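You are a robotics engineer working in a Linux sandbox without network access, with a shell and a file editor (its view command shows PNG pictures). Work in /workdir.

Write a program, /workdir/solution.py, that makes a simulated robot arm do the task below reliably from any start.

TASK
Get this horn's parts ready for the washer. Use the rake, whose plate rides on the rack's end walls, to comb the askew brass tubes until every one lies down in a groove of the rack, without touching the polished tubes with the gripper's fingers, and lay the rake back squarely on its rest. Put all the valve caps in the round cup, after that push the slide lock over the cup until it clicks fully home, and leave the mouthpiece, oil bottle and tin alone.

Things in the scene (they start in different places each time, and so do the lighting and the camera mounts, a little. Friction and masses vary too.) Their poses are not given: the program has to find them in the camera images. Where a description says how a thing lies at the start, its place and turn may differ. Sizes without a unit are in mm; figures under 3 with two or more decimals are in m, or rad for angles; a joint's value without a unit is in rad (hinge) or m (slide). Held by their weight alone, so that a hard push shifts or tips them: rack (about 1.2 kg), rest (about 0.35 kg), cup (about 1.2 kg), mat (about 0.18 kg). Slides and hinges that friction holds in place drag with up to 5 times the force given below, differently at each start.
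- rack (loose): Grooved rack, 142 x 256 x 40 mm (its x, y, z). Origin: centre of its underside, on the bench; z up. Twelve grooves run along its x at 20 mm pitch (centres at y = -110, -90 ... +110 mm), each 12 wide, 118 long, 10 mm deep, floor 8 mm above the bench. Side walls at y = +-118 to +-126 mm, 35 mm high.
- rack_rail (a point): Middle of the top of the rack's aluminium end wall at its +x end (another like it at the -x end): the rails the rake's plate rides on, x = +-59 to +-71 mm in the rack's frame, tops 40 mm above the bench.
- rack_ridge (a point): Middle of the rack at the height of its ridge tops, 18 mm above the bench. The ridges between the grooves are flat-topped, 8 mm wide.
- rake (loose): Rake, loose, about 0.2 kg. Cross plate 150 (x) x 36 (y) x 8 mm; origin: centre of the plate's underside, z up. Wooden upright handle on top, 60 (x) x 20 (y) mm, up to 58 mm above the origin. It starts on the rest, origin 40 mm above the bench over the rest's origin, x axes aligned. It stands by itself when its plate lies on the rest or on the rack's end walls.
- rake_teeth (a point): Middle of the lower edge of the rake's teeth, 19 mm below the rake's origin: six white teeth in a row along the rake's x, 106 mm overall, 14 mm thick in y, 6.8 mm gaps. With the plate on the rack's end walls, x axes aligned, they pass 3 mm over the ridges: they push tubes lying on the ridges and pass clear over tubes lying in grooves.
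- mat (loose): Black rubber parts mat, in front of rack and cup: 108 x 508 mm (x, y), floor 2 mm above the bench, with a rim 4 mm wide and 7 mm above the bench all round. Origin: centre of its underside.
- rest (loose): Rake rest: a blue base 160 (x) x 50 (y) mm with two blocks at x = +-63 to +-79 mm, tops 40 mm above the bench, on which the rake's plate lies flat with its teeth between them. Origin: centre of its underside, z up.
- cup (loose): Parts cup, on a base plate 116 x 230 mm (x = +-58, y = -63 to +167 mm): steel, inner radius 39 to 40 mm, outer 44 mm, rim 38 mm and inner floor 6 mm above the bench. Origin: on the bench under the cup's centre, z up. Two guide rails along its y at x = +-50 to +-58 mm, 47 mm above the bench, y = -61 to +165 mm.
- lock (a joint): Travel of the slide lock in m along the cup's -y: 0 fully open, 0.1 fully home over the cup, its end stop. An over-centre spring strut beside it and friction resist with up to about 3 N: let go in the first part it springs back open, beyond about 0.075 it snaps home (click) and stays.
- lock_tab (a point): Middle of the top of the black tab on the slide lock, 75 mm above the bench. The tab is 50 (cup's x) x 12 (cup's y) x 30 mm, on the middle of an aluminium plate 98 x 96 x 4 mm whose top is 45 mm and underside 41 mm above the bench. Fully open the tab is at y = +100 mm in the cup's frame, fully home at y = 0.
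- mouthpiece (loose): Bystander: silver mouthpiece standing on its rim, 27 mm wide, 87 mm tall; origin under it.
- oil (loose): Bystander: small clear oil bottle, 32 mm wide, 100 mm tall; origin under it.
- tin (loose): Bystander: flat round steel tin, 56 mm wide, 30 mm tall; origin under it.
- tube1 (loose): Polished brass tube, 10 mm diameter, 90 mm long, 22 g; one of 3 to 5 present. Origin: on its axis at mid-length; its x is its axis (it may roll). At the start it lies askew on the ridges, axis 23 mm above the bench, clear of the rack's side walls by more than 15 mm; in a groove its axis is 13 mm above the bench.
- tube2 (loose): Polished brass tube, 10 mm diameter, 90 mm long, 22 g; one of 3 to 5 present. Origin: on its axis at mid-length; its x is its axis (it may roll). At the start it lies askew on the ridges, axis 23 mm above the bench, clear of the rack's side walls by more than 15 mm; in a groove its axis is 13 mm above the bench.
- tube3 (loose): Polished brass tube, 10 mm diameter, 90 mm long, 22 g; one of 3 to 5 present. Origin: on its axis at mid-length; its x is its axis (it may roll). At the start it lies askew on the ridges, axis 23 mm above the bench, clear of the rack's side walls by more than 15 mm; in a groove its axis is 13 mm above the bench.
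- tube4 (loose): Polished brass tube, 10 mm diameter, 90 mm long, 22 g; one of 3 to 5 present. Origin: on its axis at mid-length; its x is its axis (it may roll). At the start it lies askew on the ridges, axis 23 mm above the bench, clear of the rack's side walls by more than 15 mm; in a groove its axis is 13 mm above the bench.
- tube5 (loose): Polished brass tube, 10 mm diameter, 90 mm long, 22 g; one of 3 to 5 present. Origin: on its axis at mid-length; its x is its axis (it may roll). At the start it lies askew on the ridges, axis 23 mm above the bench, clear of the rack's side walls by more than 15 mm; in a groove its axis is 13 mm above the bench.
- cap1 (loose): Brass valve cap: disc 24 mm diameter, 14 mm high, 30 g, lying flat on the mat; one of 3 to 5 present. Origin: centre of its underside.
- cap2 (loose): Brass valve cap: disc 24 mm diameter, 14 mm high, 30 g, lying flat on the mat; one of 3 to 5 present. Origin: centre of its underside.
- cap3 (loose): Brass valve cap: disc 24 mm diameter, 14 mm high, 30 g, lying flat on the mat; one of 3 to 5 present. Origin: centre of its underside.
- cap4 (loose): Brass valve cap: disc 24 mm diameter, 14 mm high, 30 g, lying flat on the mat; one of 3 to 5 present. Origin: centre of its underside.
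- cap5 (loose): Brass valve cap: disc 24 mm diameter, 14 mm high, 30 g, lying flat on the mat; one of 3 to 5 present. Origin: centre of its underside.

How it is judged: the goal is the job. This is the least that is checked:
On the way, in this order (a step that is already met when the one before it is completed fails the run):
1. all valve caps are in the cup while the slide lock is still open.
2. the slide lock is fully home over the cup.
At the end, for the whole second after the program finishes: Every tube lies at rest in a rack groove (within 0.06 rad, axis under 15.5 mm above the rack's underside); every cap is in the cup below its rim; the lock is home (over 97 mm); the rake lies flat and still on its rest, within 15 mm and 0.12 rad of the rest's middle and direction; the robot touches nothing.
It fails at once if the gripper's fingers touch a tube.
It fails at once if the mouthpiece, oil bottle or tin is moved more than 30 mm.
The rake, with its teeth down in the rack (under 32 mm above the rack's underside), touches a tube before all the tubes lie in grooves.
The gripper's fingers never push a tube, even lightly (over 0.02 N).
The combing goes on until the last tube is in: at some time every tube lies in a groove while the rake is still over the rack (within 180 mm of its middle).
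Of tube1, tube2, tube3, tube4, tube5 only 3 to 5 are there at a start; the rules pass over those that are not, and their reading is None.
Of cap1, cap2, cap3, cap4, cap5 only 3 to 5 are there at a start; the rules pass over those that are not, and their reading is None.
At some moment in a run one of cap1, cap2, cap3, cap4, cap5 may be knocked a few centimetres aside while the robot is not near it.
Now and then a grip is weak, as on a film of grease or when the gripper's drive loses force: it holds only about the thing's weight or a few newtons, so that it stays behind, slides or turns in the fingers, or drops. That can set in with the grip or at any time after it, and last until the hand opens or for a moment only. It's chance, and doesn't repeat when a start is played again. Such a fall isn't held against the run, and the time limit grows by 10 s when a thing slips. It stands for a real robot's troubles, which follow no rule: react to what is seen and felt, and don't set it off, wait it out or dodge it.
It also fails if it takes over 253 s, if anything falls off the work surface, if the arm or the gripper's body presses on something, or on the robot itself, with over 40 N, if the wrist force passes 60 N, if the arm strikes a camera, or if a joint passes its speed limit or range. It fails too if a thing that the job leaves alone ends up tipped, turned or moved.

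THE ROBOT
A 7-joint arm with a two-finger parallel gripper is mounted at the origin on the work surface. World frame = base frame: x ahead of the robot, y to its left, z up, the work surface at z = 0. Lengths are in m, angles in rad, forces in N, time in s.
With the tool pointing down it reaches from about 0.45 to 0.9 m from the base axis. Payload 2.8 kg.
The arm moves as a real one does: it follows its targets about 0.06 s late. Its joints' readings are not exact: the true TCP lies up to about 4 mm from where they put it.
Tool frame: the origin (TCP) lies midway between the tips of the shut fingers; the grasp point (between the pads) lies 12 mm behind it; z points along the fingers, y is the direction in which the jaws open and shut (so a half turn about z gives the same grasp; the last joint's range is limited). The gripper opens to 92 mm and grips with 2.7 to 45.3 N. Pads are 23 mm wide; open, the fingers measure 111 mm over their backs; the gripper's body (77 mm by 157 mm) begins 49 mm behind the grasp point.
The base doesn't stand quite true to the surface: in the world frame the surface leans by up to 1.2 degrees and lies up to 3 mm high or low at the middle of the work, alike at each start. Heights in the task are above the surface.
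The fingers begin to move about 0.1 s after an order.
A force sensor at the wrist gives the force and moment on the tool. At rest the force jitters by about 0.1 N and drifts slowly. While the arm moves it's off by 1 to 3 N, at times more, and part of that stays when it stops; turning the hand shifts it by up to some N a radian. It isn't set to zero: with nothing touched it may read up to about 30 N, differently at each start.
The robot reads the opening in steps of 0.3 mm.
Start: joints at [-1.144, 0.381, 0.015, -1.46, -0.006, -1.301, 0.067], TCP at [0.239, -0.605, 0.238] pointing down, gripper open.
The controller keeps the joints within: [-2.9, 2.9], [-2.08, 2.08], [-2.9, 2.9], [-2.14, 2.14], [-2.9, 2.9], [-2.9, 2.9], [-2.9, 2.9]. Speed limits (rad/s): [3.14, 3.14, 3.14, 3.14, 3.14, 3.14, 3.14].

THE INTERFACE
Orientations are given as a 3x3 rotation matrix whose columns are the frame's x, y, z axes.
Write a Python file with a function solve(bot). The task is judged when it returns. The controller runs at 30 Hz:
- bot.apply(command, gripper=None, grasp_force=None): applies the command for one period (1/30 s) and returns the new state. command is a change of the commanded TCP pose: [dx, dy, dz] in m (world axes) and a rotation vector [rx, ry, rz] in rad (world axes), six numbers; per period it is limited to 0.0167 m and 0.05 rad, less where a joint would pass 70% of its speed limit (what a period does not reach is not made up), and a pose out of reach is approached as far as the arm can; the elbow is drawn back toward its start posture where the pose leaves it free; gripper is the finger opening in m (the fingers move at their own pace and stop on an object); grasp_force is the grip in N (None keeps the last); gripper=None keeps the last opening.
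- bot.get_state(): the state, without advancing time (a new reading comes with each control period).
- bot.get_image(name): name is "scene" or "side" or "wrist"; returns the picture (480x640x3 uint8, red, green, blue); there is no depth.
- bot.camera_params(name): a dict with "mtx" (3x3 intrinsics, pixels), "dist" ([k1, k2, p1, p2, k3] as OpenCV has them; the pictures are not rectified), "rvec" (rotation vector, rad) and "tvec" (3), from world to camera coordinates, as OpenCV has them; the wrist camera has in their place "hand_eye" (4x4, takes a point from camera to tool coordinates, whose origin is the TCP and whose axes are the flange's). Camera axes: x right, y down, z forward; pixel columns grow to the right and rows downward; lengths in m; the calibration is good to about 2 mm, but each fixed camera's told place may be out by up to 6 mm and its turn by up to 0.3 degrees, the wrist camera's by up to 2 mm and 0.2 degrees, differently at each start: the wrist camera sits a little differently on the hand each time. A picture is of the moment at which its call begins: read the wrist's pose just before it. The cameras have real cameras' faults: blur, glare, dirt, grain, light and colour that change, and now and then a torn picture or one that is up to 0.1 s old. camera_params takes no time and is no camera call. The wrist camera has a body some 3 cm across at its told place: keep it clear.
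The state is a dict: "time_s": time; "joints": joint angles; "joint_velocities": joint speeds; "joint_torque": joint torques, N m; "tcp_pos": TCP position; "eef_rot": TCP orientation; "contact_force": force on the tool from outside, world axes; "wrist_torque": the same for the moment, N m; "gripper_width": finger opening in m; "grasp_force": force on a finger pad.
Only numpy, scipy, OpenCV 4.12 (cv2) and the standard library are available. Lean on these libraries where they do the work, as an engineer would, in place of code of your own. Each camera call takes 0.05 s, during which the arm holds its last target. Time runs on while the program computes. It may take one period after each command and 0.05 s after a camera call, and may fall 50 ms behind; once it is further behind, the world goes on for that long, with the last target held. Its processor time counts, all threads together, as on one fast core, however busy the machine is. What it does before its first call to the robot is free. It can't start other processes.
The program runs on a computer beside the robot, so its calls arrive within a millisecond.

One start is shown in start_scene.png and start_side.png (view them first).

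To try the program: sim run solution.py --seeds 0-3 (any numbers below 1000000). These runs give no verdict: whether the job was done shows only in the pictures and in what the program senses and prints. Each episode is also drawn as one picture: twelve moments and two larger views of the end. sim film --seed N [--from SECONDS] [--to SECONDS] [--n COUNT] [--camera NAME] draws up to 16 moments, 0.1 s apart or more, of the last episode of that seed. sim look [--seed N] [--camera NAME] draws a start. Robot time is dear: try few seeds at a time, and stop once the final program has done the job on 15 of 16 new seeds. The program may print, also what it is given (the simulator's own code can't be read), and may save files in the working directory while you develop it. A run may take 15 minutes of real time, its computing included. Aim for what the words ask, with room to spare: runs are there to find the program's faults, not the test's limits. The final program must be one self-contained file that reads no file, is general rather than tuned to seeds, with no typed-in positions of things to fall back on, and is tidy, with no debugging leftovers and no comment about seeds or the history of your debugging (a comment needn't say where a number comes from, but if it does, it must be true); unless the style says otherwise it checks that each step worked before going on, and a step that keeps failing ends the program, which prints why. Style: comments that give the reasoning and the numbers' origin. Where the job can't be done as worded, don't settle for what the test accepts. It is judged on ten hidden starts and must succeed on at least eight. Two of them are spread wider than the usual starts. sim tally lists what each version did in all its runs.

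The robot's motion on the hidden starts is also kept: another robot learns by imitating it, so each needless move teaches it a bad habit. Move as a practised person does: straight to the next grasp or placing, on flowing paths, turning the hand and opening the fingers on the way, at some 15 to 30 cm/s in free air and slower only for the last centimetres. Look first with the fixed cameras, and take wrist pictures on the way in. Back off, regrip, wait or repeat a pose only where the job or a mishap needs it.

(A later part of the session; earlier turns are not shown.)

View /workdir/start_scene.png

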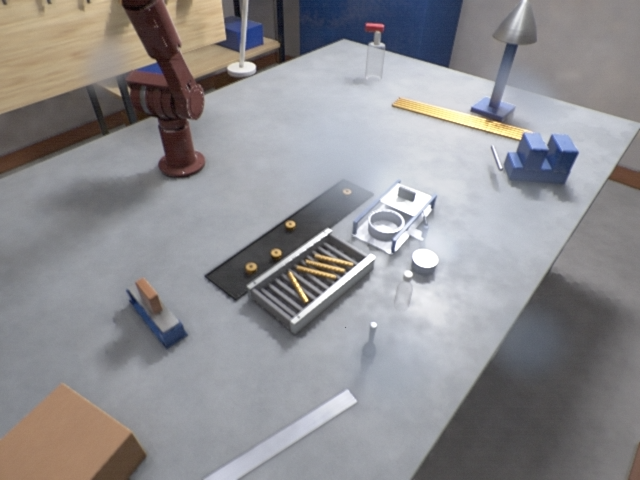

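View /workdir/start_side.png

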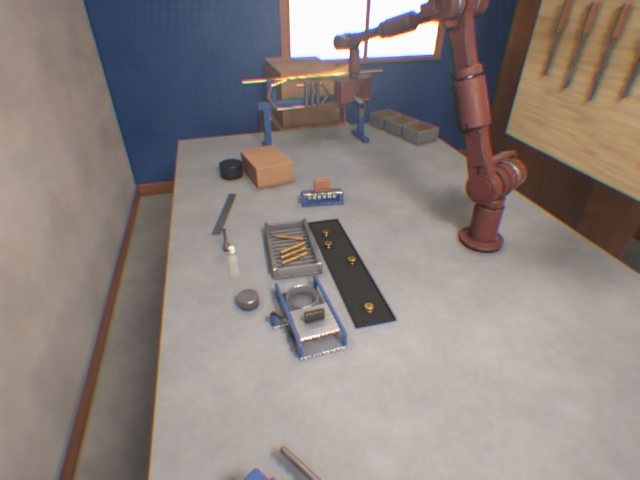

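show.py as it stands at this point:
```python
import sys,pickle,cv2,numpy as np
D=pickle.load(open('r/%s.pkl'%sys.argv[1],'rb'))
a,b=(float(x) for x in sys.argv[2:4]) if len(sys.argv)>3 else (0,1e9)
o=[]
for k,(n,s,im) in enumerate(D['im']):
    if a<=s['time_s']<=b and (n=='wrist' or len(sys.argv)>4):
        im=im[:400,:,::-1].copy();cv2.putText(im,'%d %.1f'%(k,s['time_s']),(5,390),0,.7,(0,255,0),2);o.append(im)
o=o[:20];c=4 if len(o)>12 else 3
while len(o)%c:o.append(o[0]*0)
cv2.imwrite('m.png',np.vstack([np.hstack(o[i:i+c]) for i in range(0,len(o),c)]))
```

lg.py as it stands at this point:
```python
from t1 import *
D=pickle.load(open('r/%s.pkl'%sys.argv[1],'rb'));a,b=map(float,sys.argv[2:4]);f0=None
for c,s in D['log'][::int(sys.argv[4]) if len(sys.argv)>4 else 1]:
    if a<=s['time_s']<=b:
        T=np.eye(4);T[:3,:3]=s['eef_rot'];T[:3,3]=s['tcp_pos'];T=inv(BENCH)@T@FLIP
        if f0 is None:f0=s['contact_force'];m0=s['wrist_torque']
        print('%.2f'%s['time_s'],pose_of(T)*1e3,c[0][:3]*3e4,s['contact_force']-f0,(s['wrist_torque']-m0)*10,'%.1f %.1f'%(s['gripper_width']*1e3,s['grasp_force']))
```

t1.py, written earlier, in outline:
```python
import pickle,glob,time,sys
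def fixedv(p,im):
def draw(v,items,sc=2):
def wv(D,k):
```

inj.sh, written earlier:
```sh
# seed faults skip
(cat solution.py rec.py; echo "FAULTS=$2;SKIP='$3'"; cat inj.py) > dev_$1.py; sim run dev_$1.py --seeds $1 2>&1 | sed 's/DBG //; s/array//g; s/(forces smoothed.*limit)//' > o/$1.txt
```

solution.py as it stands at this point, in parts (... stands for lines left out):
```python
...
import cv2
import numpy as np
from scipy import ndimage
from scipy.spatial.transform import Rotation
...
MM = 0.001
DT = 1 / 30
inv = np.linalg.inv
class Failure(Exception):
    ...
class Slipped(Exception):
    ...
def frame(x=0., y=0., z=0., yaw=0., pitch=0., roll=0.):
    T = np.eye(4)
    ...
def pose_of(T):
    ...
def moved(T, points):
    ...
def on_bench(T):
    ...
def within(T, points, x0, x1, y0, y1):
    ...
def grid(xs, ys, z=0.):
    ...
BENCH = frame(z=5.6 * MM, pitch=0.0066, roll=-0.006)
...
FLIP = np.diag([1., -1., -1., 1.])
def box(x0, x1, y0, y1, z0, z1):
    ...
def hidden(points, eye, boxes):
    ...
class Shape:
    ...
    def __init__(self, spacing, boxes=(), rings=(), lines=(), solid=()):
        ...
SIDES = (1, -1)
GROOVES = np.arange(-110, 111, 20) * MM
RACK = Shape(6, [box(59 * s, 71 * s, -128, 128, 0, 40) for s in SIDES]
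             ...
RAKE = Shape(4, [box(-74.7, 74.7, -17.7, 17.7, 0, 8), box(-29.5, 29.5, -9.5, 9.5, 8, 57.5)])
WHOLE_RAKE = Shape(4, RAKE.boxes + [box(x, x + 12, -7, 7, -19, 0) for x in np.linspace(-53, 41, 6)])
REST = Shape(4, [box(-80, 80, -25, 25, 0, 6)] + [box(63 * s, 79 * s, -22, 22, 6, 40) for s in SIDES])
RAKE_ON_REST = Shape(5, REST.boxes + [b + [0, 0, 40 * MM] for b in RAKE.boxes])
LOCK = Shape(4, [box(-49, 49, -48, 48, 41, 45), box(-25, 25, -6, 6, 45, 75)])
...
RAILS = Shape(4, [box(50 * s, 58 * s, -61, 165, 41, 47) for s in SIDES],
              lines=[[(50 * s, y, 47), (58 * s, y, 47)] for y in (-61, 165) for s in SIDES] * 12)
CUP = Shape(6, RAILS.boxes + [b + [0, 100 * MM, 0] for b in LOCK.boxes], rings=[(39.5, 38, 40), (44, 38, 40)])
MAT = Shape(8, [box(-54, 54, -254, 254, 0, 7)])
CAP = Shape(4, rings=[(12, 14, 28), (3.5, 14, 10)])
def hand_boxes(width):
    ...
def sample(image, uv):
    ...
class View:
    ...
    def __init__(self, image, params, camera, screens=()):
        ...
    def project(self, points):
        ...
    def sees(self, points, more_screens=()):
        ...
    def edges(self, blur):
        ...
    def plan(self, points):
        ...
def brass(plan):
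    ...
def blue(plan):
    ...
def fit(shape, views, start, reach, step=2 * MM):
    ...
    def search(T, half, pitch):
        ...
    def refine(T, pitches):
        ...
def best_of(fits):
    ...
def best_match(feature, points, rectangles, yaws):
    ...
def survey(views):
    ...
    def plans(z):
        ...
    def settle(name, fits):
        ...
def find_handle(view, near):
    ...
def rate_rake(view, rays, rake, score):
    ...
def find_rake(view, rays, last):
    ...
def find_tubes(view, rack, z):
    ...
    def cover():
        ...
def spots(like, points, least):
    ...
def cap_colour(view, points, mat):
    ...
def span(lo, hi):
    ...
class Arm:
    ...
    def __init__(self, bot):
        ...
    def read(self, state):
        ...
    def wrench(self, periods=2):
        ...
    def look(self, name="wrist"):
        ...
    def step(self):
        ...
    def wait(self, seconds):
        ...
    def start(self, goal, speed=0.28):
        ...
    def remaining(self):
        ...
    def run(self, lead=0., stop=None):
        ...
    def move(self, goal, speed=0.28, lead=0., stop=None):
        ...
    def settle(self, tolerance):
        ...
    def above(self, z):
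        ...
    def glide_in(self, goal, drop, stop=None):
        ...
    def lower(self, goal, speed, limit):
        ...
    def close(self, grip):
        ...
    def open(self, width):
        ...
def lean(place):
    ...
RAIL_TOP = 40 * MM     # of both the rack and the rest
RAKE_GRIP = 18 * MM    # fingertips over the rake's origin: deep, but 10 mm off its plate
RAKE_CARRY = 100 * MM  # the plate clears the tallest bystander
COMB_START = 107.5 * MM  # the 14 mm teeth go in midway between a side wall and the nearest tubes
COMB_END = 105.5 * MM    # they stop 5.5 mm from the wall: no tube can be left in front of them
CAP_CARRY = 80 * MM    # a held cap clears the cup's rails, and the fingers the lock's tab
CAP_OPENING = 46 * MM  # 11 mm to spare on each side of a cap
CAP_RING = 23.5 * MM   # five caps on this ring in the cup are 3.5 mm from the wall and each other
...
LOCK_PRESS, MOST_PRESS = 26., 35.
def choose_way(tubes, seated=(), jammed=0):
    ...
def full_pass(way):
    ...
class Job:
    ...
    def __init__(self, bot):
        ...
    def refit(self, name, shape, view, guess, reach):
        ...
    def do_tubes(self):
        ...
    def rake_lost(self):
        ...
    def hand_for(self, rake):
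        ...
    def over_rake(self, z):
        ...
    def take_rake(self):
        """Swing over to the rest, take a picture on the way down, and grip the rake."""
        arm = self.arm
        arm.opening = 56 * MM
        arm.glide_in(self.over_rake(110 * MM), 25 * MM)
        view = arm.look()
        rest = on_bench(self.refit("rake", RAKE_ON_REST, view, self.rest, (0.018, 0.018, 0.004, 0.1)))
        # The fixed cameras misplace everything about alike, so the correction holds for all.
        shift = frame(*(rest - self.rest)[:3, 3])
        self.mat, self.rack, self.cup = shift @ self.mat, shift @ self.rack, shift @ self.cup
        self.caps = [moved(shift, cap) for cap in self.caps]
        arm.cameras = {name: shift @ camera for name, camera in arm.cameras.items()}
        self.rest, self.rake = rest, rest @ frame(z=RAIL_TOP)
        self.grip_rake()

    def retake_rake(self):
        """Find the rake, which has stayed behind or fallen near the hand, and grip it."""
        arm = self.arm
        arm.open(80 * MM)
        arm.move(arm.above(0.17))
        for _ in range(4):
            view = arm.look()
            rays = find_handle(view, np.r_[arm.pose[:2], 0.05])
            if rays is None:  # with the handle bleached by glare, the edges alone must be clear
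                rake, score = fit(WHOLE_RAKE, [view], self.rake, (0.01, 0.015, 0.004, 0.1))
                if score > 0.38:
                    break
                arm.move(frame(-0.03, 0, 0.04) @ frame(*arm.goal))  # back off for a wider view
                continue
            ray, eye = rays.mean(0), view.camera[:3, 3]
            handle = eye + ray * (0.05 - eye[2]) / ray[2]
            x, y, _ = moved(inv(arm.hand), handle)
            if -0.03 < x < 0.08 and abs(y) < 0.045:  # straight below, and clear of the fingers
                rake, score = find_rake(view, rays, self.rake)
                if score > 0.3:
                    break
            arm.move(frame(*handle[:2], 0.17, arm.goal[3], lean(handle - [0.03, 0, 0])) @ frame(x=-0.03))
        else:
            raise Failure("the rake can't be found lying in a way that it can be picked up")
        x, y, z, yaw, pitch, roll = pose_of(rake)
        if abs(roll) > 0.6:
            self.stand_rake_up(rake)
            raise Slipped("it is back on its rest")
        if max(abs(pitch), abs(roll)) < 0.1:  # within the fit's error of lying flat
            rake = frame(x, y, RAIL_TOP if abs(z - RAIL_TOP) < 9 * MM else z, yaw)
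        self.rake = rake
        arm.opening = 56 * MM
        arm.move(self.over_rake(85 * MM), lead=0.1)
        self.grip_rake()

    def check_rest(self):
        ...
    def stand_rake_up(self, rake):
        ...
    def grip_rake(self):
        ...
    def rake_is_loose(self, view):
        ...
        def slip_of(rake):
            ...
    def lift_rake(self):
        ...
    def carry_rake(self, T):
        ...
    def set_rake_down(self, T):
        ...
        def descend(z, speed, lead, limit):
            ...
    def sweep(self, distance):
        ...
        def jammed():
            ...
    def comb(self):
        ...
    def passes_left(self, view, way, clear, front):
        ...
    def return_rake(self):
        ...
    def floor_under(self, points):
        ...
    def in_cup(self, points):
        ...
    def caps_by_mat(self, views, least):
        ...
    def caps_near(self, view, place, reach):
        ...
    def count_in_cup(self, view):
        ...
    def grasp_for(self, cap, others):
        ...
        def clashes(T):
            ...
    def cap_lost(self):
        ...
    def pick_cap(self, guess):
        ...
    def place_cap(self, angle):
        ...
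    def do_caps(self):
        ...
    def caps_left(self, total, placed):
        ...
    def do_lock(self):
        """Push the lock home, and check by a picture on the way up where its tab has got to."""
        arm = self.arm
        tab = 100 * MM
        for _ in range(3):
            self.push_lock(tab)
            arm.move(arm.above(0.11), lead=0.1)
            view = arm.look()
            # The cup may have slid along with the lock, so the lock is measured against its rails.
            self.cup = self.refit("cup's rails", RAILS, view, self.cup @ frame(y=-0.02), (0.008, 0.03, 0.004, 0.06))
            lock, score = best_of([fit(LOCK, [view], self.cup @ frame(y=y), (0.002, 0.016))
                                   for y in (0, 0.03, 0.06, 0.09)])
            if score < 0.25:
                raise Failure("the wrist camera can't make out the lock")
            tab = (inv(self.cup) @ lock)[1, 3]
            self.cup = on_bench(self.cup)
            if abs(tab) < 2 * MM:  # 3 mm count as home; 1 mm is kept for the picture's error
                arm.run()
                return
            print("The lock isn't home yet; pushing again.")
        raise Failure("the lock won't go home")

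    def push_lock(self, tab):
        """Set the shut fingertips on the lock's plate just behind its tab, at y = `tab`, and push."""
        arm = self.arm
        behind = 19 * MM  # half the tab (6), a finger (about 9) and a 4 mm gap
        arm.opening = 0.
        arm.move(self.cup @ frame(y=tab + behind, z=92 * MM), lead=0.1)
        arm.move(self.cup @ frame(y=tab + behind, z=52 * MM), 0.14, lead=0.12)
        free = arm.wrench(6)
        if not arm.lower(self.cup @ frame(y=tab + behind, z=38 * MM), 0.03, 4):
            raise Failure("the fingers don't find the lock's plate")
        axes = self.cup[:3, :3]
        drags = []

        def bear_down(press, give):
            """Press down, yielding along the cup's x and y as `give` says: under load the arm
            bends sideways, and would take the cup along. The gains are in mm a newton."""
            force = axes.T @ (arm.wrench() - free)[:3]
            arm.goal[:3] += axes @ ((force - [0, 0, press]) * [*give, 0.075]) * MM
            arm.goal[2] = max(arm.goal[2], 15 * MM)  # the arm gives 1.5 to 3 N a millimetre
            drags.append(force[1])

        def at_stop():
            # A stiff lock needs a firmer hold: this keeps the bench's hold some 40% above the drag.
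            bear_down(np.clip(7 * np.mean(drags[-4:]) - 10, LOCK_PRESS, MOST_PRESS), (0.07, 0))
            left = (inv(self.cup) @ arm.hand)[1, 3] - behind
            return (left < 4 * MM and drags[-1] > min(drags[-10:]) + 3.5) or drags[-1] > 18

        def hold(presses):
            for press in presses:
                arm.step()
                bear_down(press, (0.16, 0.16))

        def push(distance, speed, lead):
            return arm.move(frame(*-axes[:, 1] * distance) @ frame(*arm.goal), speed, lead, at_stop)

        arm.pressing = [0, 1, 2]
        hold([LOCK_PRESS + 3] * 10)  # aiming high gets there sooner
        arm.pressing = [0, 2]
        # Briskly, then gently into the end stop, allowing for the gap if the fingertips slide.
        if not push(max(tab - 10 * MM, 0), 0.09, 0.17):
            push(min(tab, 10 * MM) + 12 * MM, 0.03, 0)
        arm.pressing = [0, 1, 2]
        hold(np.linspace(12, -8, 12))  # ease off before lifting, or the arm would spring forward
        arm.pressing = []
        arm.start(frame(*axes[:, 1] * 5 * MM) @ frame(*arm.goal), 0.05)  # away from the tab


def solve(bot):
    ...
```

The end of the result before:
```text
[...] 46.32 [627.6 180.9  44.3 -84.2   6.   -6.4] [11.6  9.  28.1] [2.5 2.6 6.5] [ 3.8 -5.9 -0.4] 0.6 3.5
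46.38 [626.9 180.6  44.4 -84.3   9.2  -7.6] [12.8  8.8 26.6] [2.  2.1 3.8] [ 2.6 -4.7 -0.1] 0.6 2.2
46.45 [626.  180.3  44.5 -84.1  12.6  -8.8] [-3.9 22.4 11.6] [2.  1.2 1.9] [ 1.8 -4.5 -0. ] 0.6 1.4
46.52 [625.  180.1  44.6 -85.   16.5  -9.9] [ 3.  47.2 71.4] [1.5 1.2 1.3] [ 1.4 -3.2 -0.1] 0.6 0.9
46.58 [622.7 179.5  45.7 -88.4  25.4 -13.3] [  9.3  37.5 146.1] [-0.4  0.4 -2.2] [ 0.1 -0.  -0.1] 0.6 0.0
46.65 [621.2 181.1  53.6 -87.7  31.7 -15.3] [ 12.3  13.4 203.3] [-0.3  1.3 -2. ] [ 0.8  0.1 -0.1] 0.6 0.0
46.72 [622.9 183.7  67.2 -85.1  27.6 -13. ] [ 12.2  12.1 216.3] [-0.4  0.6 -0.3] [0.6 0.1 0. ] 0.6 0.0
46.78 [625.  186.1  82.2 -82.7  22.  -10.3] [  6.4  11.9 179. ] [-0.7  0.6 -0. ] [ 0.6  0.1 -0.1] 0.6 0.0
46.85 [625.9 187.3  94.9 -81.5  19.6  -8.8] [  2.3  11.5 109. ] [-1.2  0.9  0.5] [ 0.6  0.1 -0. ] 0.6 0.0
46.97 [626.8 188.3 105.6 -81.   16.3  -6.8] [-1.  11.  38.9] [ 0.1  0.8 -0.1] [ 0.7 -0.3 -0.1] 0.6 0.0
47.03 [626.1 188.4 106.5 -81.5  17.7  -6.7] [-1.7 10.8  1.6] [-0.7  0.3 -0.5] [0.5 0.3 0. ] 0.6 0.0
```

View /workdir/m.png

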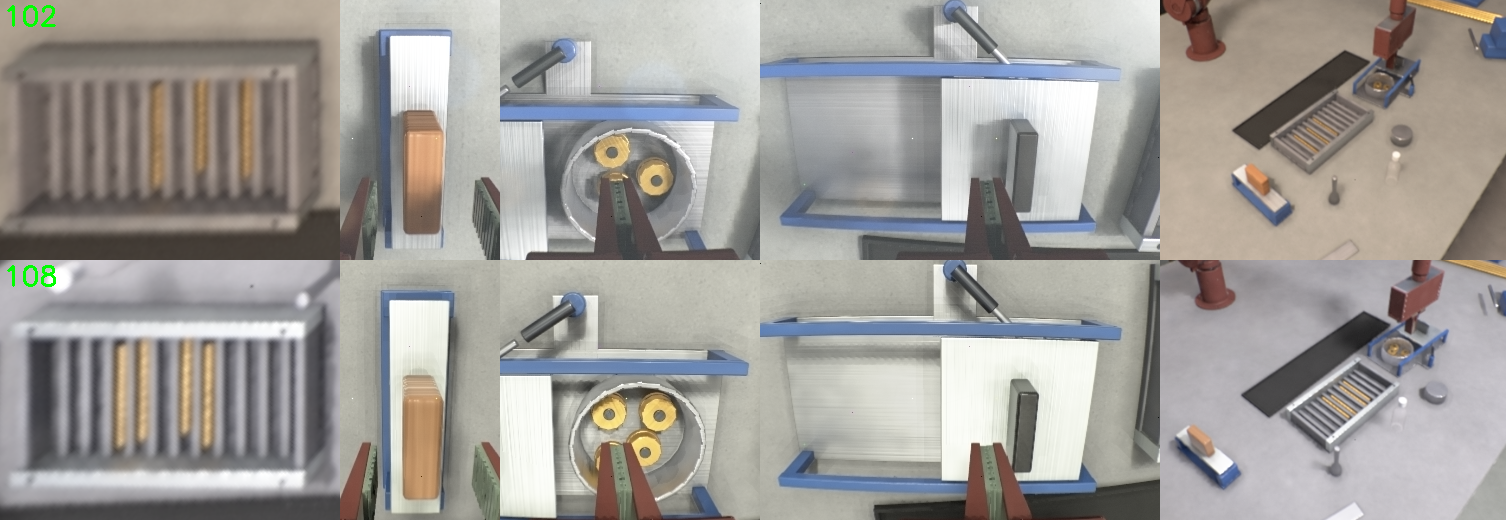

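```bash
cd /workdir && python3 - <<'E'
s=open('solution.py').read()
a=s.index("            view = arm.look()\n            # The cup may have slid")
b=s.index("            if abs(tab) < 2 * MM:")
s=s[:a]+"            tab = self.find_tab()\n"+s[b:]
s=s.replace('''    def push_lock(self, tab):''','''    def find_tab(self):
        """The tab's y in the cup's frame. The cup may have slid with the lock, so both are measured."""
        for least in (0.35, 0.35, 0.25):
            view = self.arm.look()
            cup, rails_score = fit(RAILS, [view], self.cup @ frame(y=-0.02), (0.008, 0.03, 0.004, 0.06))
            lock, lock_score = best_of([fit(LOCK, [view], cup @ frame(y=y), (0.002, 0.016))
                                        for y in (0, 0.03, 0.06, 0.09)])
            if min(rails_score, lock_score) > least:
                self.cup = on_bench(cup)
                return (inv(cup) @ lock)[1, 3]
            self.arm.run()
        raise Failure("the wrist camera can't make out whether the lock is home")

    def push_lock(self, tab):''')
open('solution.py','w').write(s)
E
sed -n '/def do_lock/,$p' solution.py; awk 'length>116{print FNR": "length}' solution.py
(sh inj.sh 102 "[(11.45,10,.026)]" none & sh inj.sh 107 "[(8.5,12,.05)]" caps & wait); cat o/102.txt o/107.txt
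```

```text
    def do_lock(self):
        """Push the lock home, and check by a picture on the way up where its tab has got to."""
        arm = self.arm
        tab = 100 * MM
        for _ in range(3):
            self.push_lock(tab)
            arm.move(arm.above(0.11), lead=0.1)
            tab = self.find_tab()
            if abs(tab) < 2 * MM:  # 3 mm count as home; 1 mm is kept for the picture's error
                arm.run()
                return
            print("The lock isn't home yet; pushing again.")
        raise Failure("the lock won't go home")

    def find_tab(self):
        """The tab's y in the cup's frame. The cup may have slid with the lock, so both are measured."""
        for least in (0.35, 0.35, 0.25):
            view = self.arm.look()
            cup, rails_score = fit(RAILS, [view], self.cup @ frame(y=-0.02), (0.008, 0.03, 0.004, 0.06))
            lock, lock_score = best_of([fit(LOCK, [view], cup @ frame(y=y), (0.002, 0.016))
                                        for y in (0, 0.03, 0.06, 0.09)])
            if min(rails_score, lock_score) > least:
                self.cup = on_bench(cup)
                return (inv(cup) @ lock)[1, 3]
            self.arm.run()
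        raise Failure("the wrist camera can't make out whether the lock is home")

    def push_lock(self, tab):
        """Set the shut fingertips on the lock's plate just behind its tab, at y = `tab`, and push."""
        arm = self.arm
        behind = 19 * MM  # half the tab (6), a finger (about 9) and a 4 mm gap
        arm.opening = 0.
        arm.move(self.cup @ frame(y=tab + behind, z=92 * MM), lead=0.1)
        arm.move(self.cup @ frame(y=tab + behind, z=52 * MM), 0.14, lead=0.12)
        free = arm.wrench(6)
        if not arm.lower(self.cup @ frame(y=tab + behind, z=38 * MM), 0.03, 4):
            raise Failure("the fingers don't find the lock's plate")
        axes = self.cup[:3, :3]
        drags = []

        def bear_down(press, give):
            """Press down, yielding along the cup's x and y as `give` says: under load the arm
            bends sideways, and would take the cup along. The gains are in mm a newton."""
            force = axes.T @ (arm.wrench() - free)[:3]
            arm.goal[:3] += axes @ ((force - [0, 0, press]) * [*give, 0.075]) * MM
            arm.goal[2] = max(arm.goal[2], 15 * MM)  # the arm gives 1.5 to 3 N a millimetre
            drags.append(force[1])

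        def at_stop():
            # A stiff lock needs a firmer hold: this keeps the bench's hold some 40% above the drag.
            bear_down(np.clip(7 * np.mean(drags[-4:]) - 10, LOCK_PRESS, MOST_PRESS), (0.07, 0))
            left = (inv(self.cup) @ arm.hand)[1, 3] - behind
            return (left < 4 * MM and drags[-1] > min(drags[-10:]) + 3.5) or drags[-1] > 18

        def hold(presses):
            for press in presses:
                arm.step()
                bear_down(press, (0.16, 0.16))

        def push(distance, speed, lead):
            return arm.move(frame(*-axes[:, 1] * distance) @ frame(*arm.goal), speed, lead, at_stop)

        arm.pressing = [0, 1, 2]
        hold([LOCK_PRESS + 3] * 10)  # aiming high gets there sooner
        arm.pressing = [0, 2]
        # Briskly, then gently into the end stop, allowing for the gap if the fingertips slide.
        if not push(max(tab - 10 * MM, 0), 0.09, 0.17):
            push(min(tab, 10 * MM) + 12 * MM, 0.03, 0)
        arm.pressing = [0, 1, 2]
        hold(np.linspace(12, -8, 12))  # ease off before lifting, or the arm would spring forward
        arm.pressing = []
        arm.start(frame(*axes[:, 1] * 5 * MM) @ frame(*arm.goal), 0.05)  # away from the tab


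def solve(bot):
    try:
        job = Job(bot)
        job.do_tubes()
        job.do_caps()
        job.do_lock()
        print("Done: tubes in their grooves, rake on its rest, caps in the cup, lock home.")
    except Failure as why:
        print(f"Stopped: {why}.")
seed 102: ran (40.58 s, 0.72 s of it while the program computed)
  peaks : {'wrist_N': 33.93, 'joint_speed': 0.19}
  printed:
    Picking the rake up again: it fell.
    Done: tubes in their grooves, rake on its rest, caps in the cup, lock home.
    key 4173940
seed 102 drawn, picture: /workdir/pics/film_68_102.png
1 run
seed 107: ran (40.23 s, 0.99 s of it while the program computed)
  peaks : {'wrist_N': 6.82, 'joint_speed': 0.21}
  printed:
    Picking the rake up again: it fell.
    Picking the rake up again: it is loose in the fingers.
    Picking the rake up again: it stayed behind.
    A tube isn't in its groove yet; combing again.
    Done: tubes in their grooves, rake on its rest, caps in the cup, lock home.
    key 4157750
seed 107 drawn, picture: /workdir/pics/film_67_107.png
1 run
```

```bash
cd /workdir && python3 show.py 4157750 4 41; python3 lg.py 4157750 8.2 10 4 | cut -c1-150
```

View /workdir/m.png

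```text
8.21 [638.  -17.5  56.8  57.7   0.9  -0.5] [-1.6 49.6 -1.7] [0. 0. 0.] [0. 0. 0.] 19.8 40.0
8.34 [638.3 -11.7  56.8  61.5  -0.8  -0.2] [-0.5  1.  -0.9] [ 0.1  0.8 -0.5] [0.1 1.  0.4] 19.8 40.0
8.47 [638.2 -10.   57.   60.2  -1.8   0.8] [ -0.  -10.4  66.8] [ 0.7  1.  -2.4] [ 1.4 -0.4  0.2] 19.8 40.0
8.61 [635.2 -13.3  68.   55.7   6.9   0.2] [  7.6  -2.7 186.5] [ 0.3  1.4 -3.6] [ 1.4 -0.5 -0. ] 19.8 40.0
8.74 [639.4 -15.9  95.7  52.7  -4.1  -1. ] [  0.6  11.4 164.9] [0.6 1.  0.1] [ 1.3 -0.4  0.1] 42.6 0.0
9.07 [638.6 -14.2 116.3  54.7  -2.3  -0.1] [-5.3  7.6 39.5] [ 0.6  1.4 -0.4] [ 1.2 -0.4 -0. ] 50.1 0.0
9.21 [639.6 -12.8 121.1  57.6   3.2  -0. ] [53.4 17.6 82.5] [-0.   1.7 -0.6] [ 1.1 -0.4  0.1] 50.1 0.0
9.34 [647.5 -11.  129.9  61.3  -8.5  -0.3] [ -0.1   0.6 -14.5] [1.2 1.3 0.4] [ 1.3 -1.   0. ] 26.3 0.0
9.47 [646.6  -9.7 128.3  63.6  -3.4   0.7] [-5.9 -4.9  0.1] [ 0.7  1.6 -0.4] [ 1.3 -0.2  0.1] 2.5 0.0
9.61 [644.6 -10.4 128.8  62.9   2.9   0.2] [ 2.  -4.   3.6] [0.8 0.7 0.2] [ 1.2 -0.3  0.3] 17.0 0.0
9.74 [644.6 -11.5 128.8  61.2   2.4  -0.1] [3.  0.6 3.2] [ 0.6  1.  -0.5] [ 1.2 -0.4  0.1] 50.1 0.0
9.88 [645.3 -11.4 129.3  61.3   0.2  -0. ] [0.9 0.7 2.1] [ 0.4  1.2 -0.2] [ 1.2 -0.6  0. ] 76.9 0.0
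```

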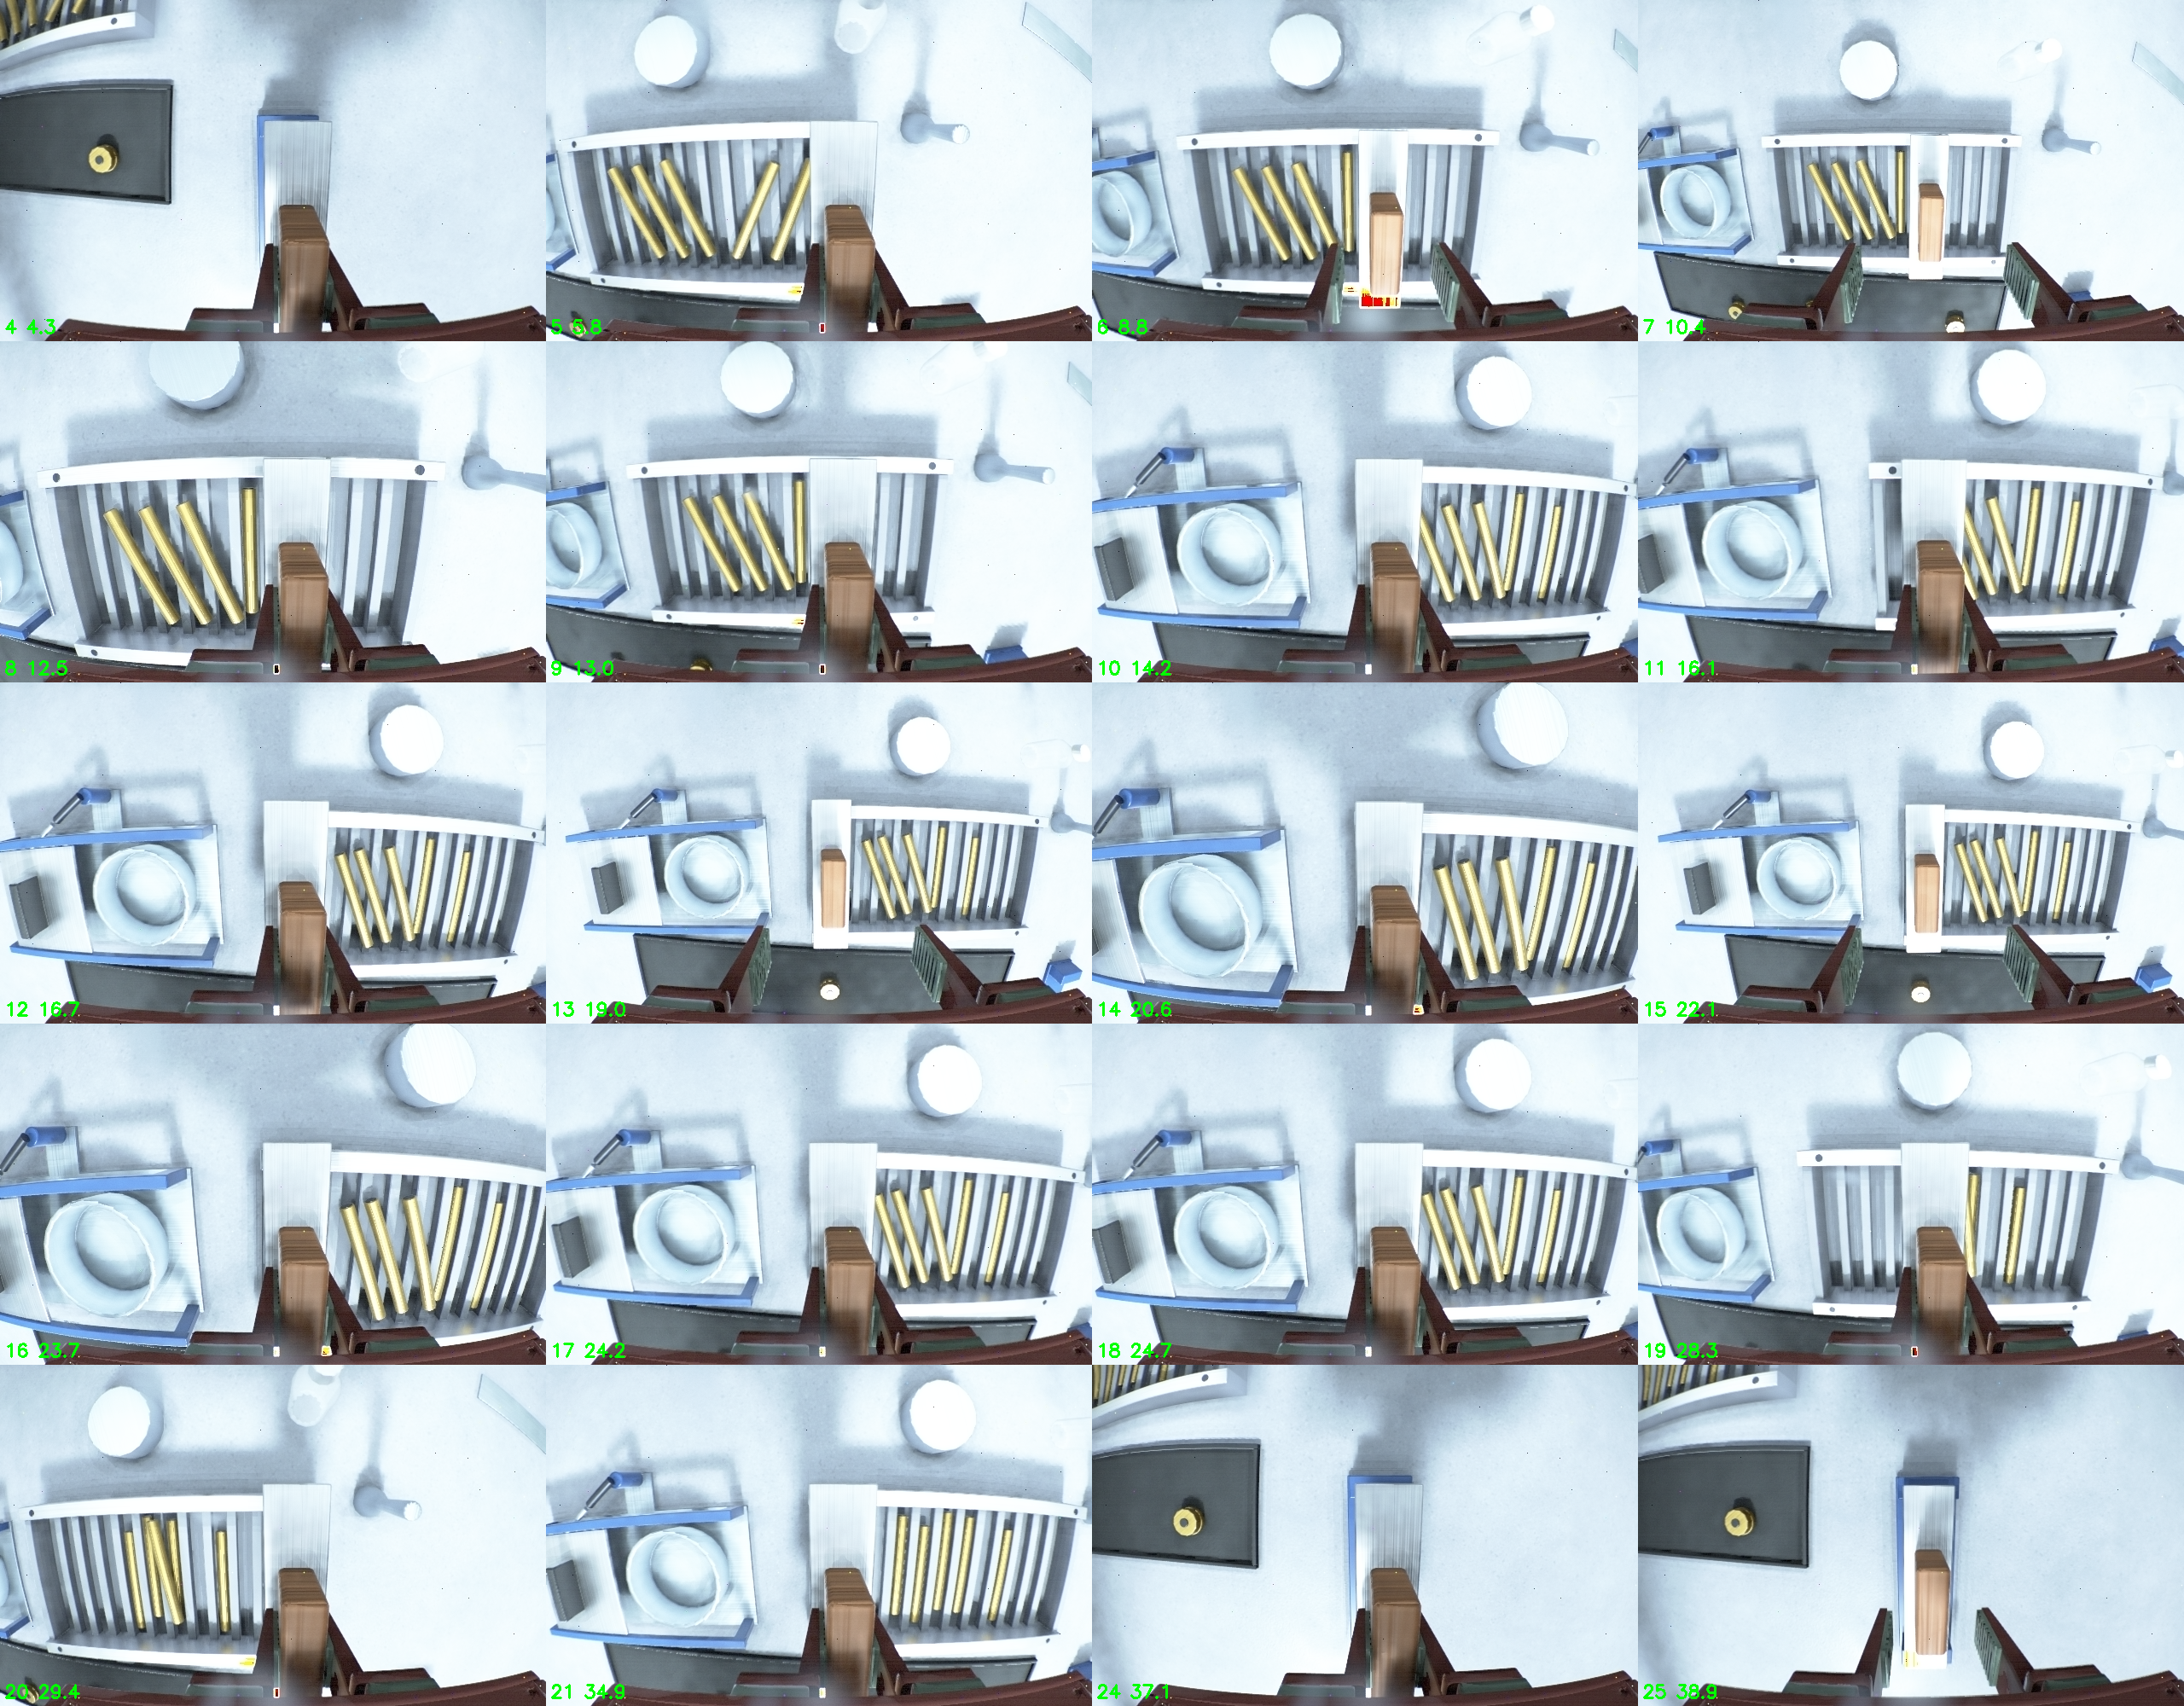

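```bash
cd /workdir && python3 lg.py 4157750 12.2 17.2 3 | cut -c1-150;  python3 lg.py 4157750 20.4 21.4 3 | cut -c1-150; cat > t14.py <<'E'
from t1 import *
D=pickle.load(open('r/4157750.pkl','rb'))
v=wv(D,7);r=find_handle(v,v.hand[:3,3]*[1,1,.2]);T,s=find_rake(v,r,frame(.638,-.011,.04,.06));print(pose_of(T)*1e3,s)
for i in (3,4,5,8,9,10,11,12,14,16,17):
    v=wv(D,i);T,s=fit(RAKE,[v],v.hand@frame(z=-.018),(.008,.003,.008,0,.1),.0015);print(i,'%.1f'%v.t,pose_of(inv(v.hand)@T)*1e3,'%.2f'%s,'%.1f'%(v.hand[2,3]*1e3))
E
python3 t14.py
```

```text
12.26 [631.8 -17.   58.1  55.6   0.3  -0.1] [ 0.4  0.3 -0.4] [0. 0. 0.] [0. 0. 0.] 55.9 0.0
12.36 [631.7 -16.9  58.1  55.6   0.3  -0.1] [ 0.6  0.2 -0.4] [-0.2 -0.1  0. ] [-0.1  0.1  0.1] 40.2 0.0
12.46 [631.6 -16.8  58.1  53.3   0.3   0. ] [ 0.8  0.  -0.4] [-0.1 -0.7  0.9] [-1.3 -0.5  0.2] 19.8 40.0
12.61 [631.6 -16.7  58.1  53.4   0.3   0.1] [ 1.1 -0.4 13.2] [ 0.2 -0.2 -0.5] [ 0.1 -0.6  0.1] 19.8 40.0
12.71 [630.9 -16.8  58.5  56.2   3.    0.2] [  2.9   0.4 100.7] [ 2.4 -0.3 -4.5] [ 0.3 -5.5  0.3] 19.8 40.0
12.81 [630.9 -16.6  68.7  57.9   4.7   0.5] [  4.9   0.1 185.9] [ 1.6 -0.3 -3.8] [ 0.6 -4.7  0.2] 19.8 40.0
12.91 [630.6 -17.1  88.1  56.8   5.5  -0.1] [  5.2   1.3 185.9] [-0.7 -0.3 -2. ] [-0.  -0.1  0.1] 19.8 40.0
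13.01 [630.6 -17.4 106.5  56.    5.6  -0.4] [  5.7   2.4 100.7] [-0.5 -0.1 -1.1] [0.  0.4 0. ] 19.8 40.0
13.16 [633.5 -16.9 116.6  55.9  -4.   -0.1] [-3.8  9.2 13.7] [-0.1 -0.  -2.5] [ 0.  -0.2  0. ] 19.8 40.0
13.26 [632.9 -15.5 117.4  54.6  -2.6  -0.4] [-7.  70.8  0.7] [ 0.2 -0.6 -1.9] [-0.7 -0.   0. ] 19.8 40.0
13.36 [631.6  -8.4 118.3  52.2   1.4  -0.5] [ -5.  165.9   2.2] [-1. -1. -2.] [-0.9  1.   0.2] 19.8 40.0
13.46 [632.1   6.9 119.8  49.4  -1.8  -1.8] [ -8.9 249.   -1. ] [-0.9 -1.5 -1.2] [-0.9 -0.2  0.2] 19.8 40.0
13.56 [631.8  33.1 120.2  51.1  -2.4  -0.6] [-11.4 281.   -2.6] [-0.2 -0.7 -1.1] [-0.9 -0.2  0.2] 19.8 40.0
13.66 [630.6  65.9 120.   58.2  -4.4   2.3] [-10.6 277.6   0.1] [ 0.1 -1.2 -1.8] [0.1 0.2 0.3] 19.8 40.0
13.76 [629.   95.2 120.7  63.3  -5.2   2.8] [ -6.  225.4  -0.8] [-0.2 -0.1 -1.8] [0.6 0.1 0.2] 19.8 40.0
13.86 [628.2 116.9 121.   63.1  -4.7   2.4] [ -2.  133.1 -14.7] [ 0.3  0.7 -1.7] [0.9 0.2 0.3] 19.8 40.0
13.96 [627.9 128.8 118.9  62.1  -2.6   0.8] [ -0.2  44.1 -51.8] [-0.5  1.  -1.6] [1.  0.1 0.1] 19.8 40.0
14.06 [628.1 131.6 113.4  60.3   0.8  -0.6] [  1.2   0.6 -57.6] [ 0.2  0.  -2.3] [0.2 0.2 0.4] 19.8 40.0
14.16 [629.8 131.4 107.9  58.6  -1.4  -0.3] [ -3.3 -10.5 -56.8] [-0.2  0.1 -1.4] [-0.   0.1 -0. ] 19.8 40.0
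14.31 [628.4 128.5 101.4  56.3   2.9  -2.3] [ -1.9  -2.1 -32.9] [-0.5 -0.1 -1.7] [-0.1  0.  -0. ] 19.8 40.0
14.41 [628.4 127.   96.6  56.1   2.8  -2.1] [   4.2    3.7 -122.9] [-0.1 -0.8 -1.5] [-0.1 -0.   0.1] 19.8 40.0
14.51 [629.8 126.6  84.6  57.4  -1.3   0.2] [ -1.5   6.2 -63.4] [ 0.4  0.4 -2.9] [ 0. -0.  0.] 19.8 40.0
14.61 [628.2 125.8  78.3  58.2   4.4  -0.9] [-0.2 10.2 -0.1] [ 0.5  0.  -2.9] [-0.1  0.1  0.3] 19.8 40.0
14.71 [627.9 127.4  78.3  60.4   3.9  -0.5] [ 5.   7.1 10. ] [ 0.3  0.2 -2.4] [ 0.  -0.1  0.2] 19.8 40.0
14.81 [628.6 129.2  78.3  62.9   0.5   0.5] [  0.4  -0.6 -24.5] [ 0.3  0.3 -2.3] [ 0.1 -0.4  0.1] 19.8 40.0
14.91 [628.  129.9  76.9  64.5   2.6  -0.4] [  2.6  -4.  -60.8] [-1.   0.  -1.9] [-0.4  0.8  0.1] 19.8 40.0
15.01 [630.5 131.2  71.3  65.4  -5.    1.3] [ -3.4  -8.4 -67.1] [ 0.6  0.5 -2.1] [ 0.  -0.2  0.2] 19.8 40.0
15.11 [629.4 130.9  64.7  64.9  -2.5   0.8] [ -4.7  -9.3 -20.8] [-0.1  0.3 -2.4] [-0.   0.1  0. ] 19.8 40.0
15.21 [629.4 130.2  63.4  68.3  -2.7   0.3] [ -0.6 -16.9   1.7] [0.2 0.7 1.6] [ 0.9 -2.5  0.3] 19.8 40.0
15.31 [629.5 129.2  63.5  67.8  -2.3   1.2] [  1.6 -53.1   1. ] [0.4 1.3 1.3] [ 1.8 -2.4  0.5] 19.8 40.0
15.41 [629.8 123.6  63.4  66.2  -0.7   0.4] [  2.1 -65.6   1.7] [-0.2  1.4  3.1] [ 2.5 -3.8  0.9] 19.8 40.0
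15.51 [630.2 116.2  63.4  63.3   0.1  -0.2] [  1.5 -61.4   4.9] [0.3 1.5 5.3] [ 2.8 -5.   1. ] 19.8 40.0
15.61 [629.9 109.   63.5  60.4   1.8  -0.9] [  1.3 -26.1   5.1] [0.5 0.8 4.1] [ 2.3 -4.7  1.1] 19.8 40.0
15.71 [629.5 105.3  63.7  58.3   2.7  -1.1] [ 1.8  0.1 10.7] [0.6 0.6 2.9] [ 1.8 -4.7  1. ] 19.8 40.0
15.81 [628.4 104.8  64.3  57.4   5.5  -1.1] [ 4.  11.2 71.1] [ 1.1  0.4 -1. ] [ 0.2 -2.1  0.2] 19.8 40.0
15.91 [625.9 103.9  69.8  56.   12.1  -1.6] [ 11.9  11.8 170.2] [ 0.9 -0.  -3.9] [ 0.2 -2.4  0.1] 19.8 40.0
16.01 [626.8 102.9  87.8  54.4  12.9  -2.1] [ 12.   11.9 189.1] [-0.1 -1.5 -2.5] [-0.6 -0.3 -0.1] 19.8 40.0
16.11 [628.8 104.4 106.8  55.8   8.6  -0.9] [  8.4  11.4 106.9] [-0.5 -0.6 -1.5] [ 0.1 -0.1  0.1] 19.8 40.0
16.26 [632.1 107.2 118.1  58.7  -1.    0.9] [-7.7 32.3 17.7] [ 0.5 -0.9 -2.3] [ 0.1 -0.4  0.3] 19.8 40.0
16.36 [629.8 111.6 119.2  59.9   5.   -0.4] [ -8.  116.9 -14.5] [-1.2 -1.  -1.5] [-1.1  0.2  0. ] 19.8 40.0
16.46 [629.8 124.6 119.4  62.5  -0.2   2. ] [ -2.6  59.7 -45.2] [ 0.  -0.4 -1.3] [ 0.3 -0.1  0.2] 19.8 40.0
16.56 [631.6 136.  116.   72.3  -9.1   5.1] [ -5.3  -0.4 -59.3] [ 1.1  1.9 -2.2] [ 2.  -0.7  0.2] 19.8 40.0
16.66 [631.7 135.4 110.3  71.1  -8.3   2.9] [-10.7 -11.1 -53.1] [-0.1 -0.2 -1.4] [ 0.  -0.1  0.1] 19.8 40.0
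16.88 [629.6 131.9 104.1  67.1  -2.1  -0.2] [  0.7 -10.8 -54.4] [ 0.5 -0.  -1.8] [0.  0.  0.1] 19.8 40.0
16.98 [630.2 130.4  97.2  64.8  -3.1  -0.6] [  -1.3   -8.  -109.1] [-0.1 -0.2 -1.3] [-0.   0.1 -0.1] 19.8 40.0
17.07 [629.7 128.7  86.5  62.2  -0.6  -1.2] [ -1.3  -2.  -24.8] [ 0.1 -0.  -2.4] [-0.3  0.1  0.1] 19.8 40.0
17.18 [628.9 126.6  83.1  58.2   3.7  -1.5] [  1.4   4.9 -52.5] [ 0.  -0.1 -1.6] [-0.1 -0.   0.1] 19.8 40.0
20.43 [631.7 129.   57.8  72.    0.1  -0.6] [0.  0.8 0.6] [0. 0. 0.] [0. 0. 0.] 40.2 0.0
20.52 [631.7 129.2  57.8  69.6   0.1  -0.7] [0.2 0.4 0.7] [0.4 0.4 1.6] [ 0.1 -1.6 -0.2] 19.8 40.0
20.68 [631.7 129.3  57.8  70.1   0.1  -0.6] [ 0.5 -0.1 14.3] [ 0.1  0.2 -0.4] [-0.1 -0.3 -0.3] 19.8 40.0
20.77 [630.2 128.9  58.4  72.5   4.5  -0.8] [  2.8   0.8 100.7] [-0.  -0.2 -1.9] [ 0.2 -0.3  0.2] 20.1 8.5
20.88 [629.  128.7  69.1  73.    9.   -1.2] [ 11.    3.  185.8] [-1.1  0.2 -1.5] [ 0.4 -0.2 -0.1] 20.1 7.4
20.98 [630.8 128.9  89.1  72.9   5.9  -1. ] [  7.5   2.6 185.8] [-0.2 -0.4 -0.5] [-0.3 -0.4 -0.1] 19.8 7.4
21.07 [632.7 129.4 107.8  72.8   0.    0.3] [-0.9  0.1  0. ] [-0.4  0.1  0.8] [ 0.3 -0.3 -0.2] 4.9 0.0
21.18 [634.7 130.5 112.   73.2  -7.6   2.2] [-9.1 -3.2  0.1] [-0.1 -0.2 -0. ] [ 0.3 -0.3 -0.1] 4.0 0.0
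21.27 [633.2 130.2 111.9  73.3  -3.1   1.2] [-6.8 -4.2 -4.7] [ 0.  -0.2 -0.1] [ 0.1 -0.2 -0. ] 25.0 0.0
21.38 [632.5 129.6 111.4  72.7  -1.7   0.6] [-3.5 -2.1 -3. ] [-0.4 -0.2 -0.2] [ 0.1 -0.2 -0.2] 50.1 0.0
[632.  -16.7  36.8  56.1   0.    0. ] 0.5594968795776367
3 3.7 [  0.1  -1.1 -19.2   0.  -52.   -0. ] 0.56 57.0
4 4.3 [ -0.1  -1.1 -19.5  -0.  -50.5   0. ] 0.54 112.3
5 5.8 [ -0.4  -1.1 -18.9  -0.  -24.5  -0. ] 0.54 103.4
8 12.5 [  1.3  -1.1 -20.6   0.  -21.6  -0. ] 0.53 58.1
9 13.0 [  3.1   0.3 -14.4   0.   -4.3   0. ] 0.53 110.9
10 14.2 [  1.5  -0.8 -20.5   0.  -24.5  -0. ] 0.55 105.8
11 16.1 [  0.9  -1.  -26.4  -0.  -11.5   0. ] 0.54 111.6
12 16.7 [  0.9  -0.5 -23.1   0.   28.9   0. ] 0.53 110.3
14 20.6 [  0.4  -1.  -20.2   0.  -23.1   0. ] 0.58 57.8
16 23.7 [  0.5  -0.8 -19.2   0.    0.    0. ] 0.57 57.1
17 24.2 [  0.5  -0.6 -18.5   0.   14.4   0. ] 0.53 112.6
```

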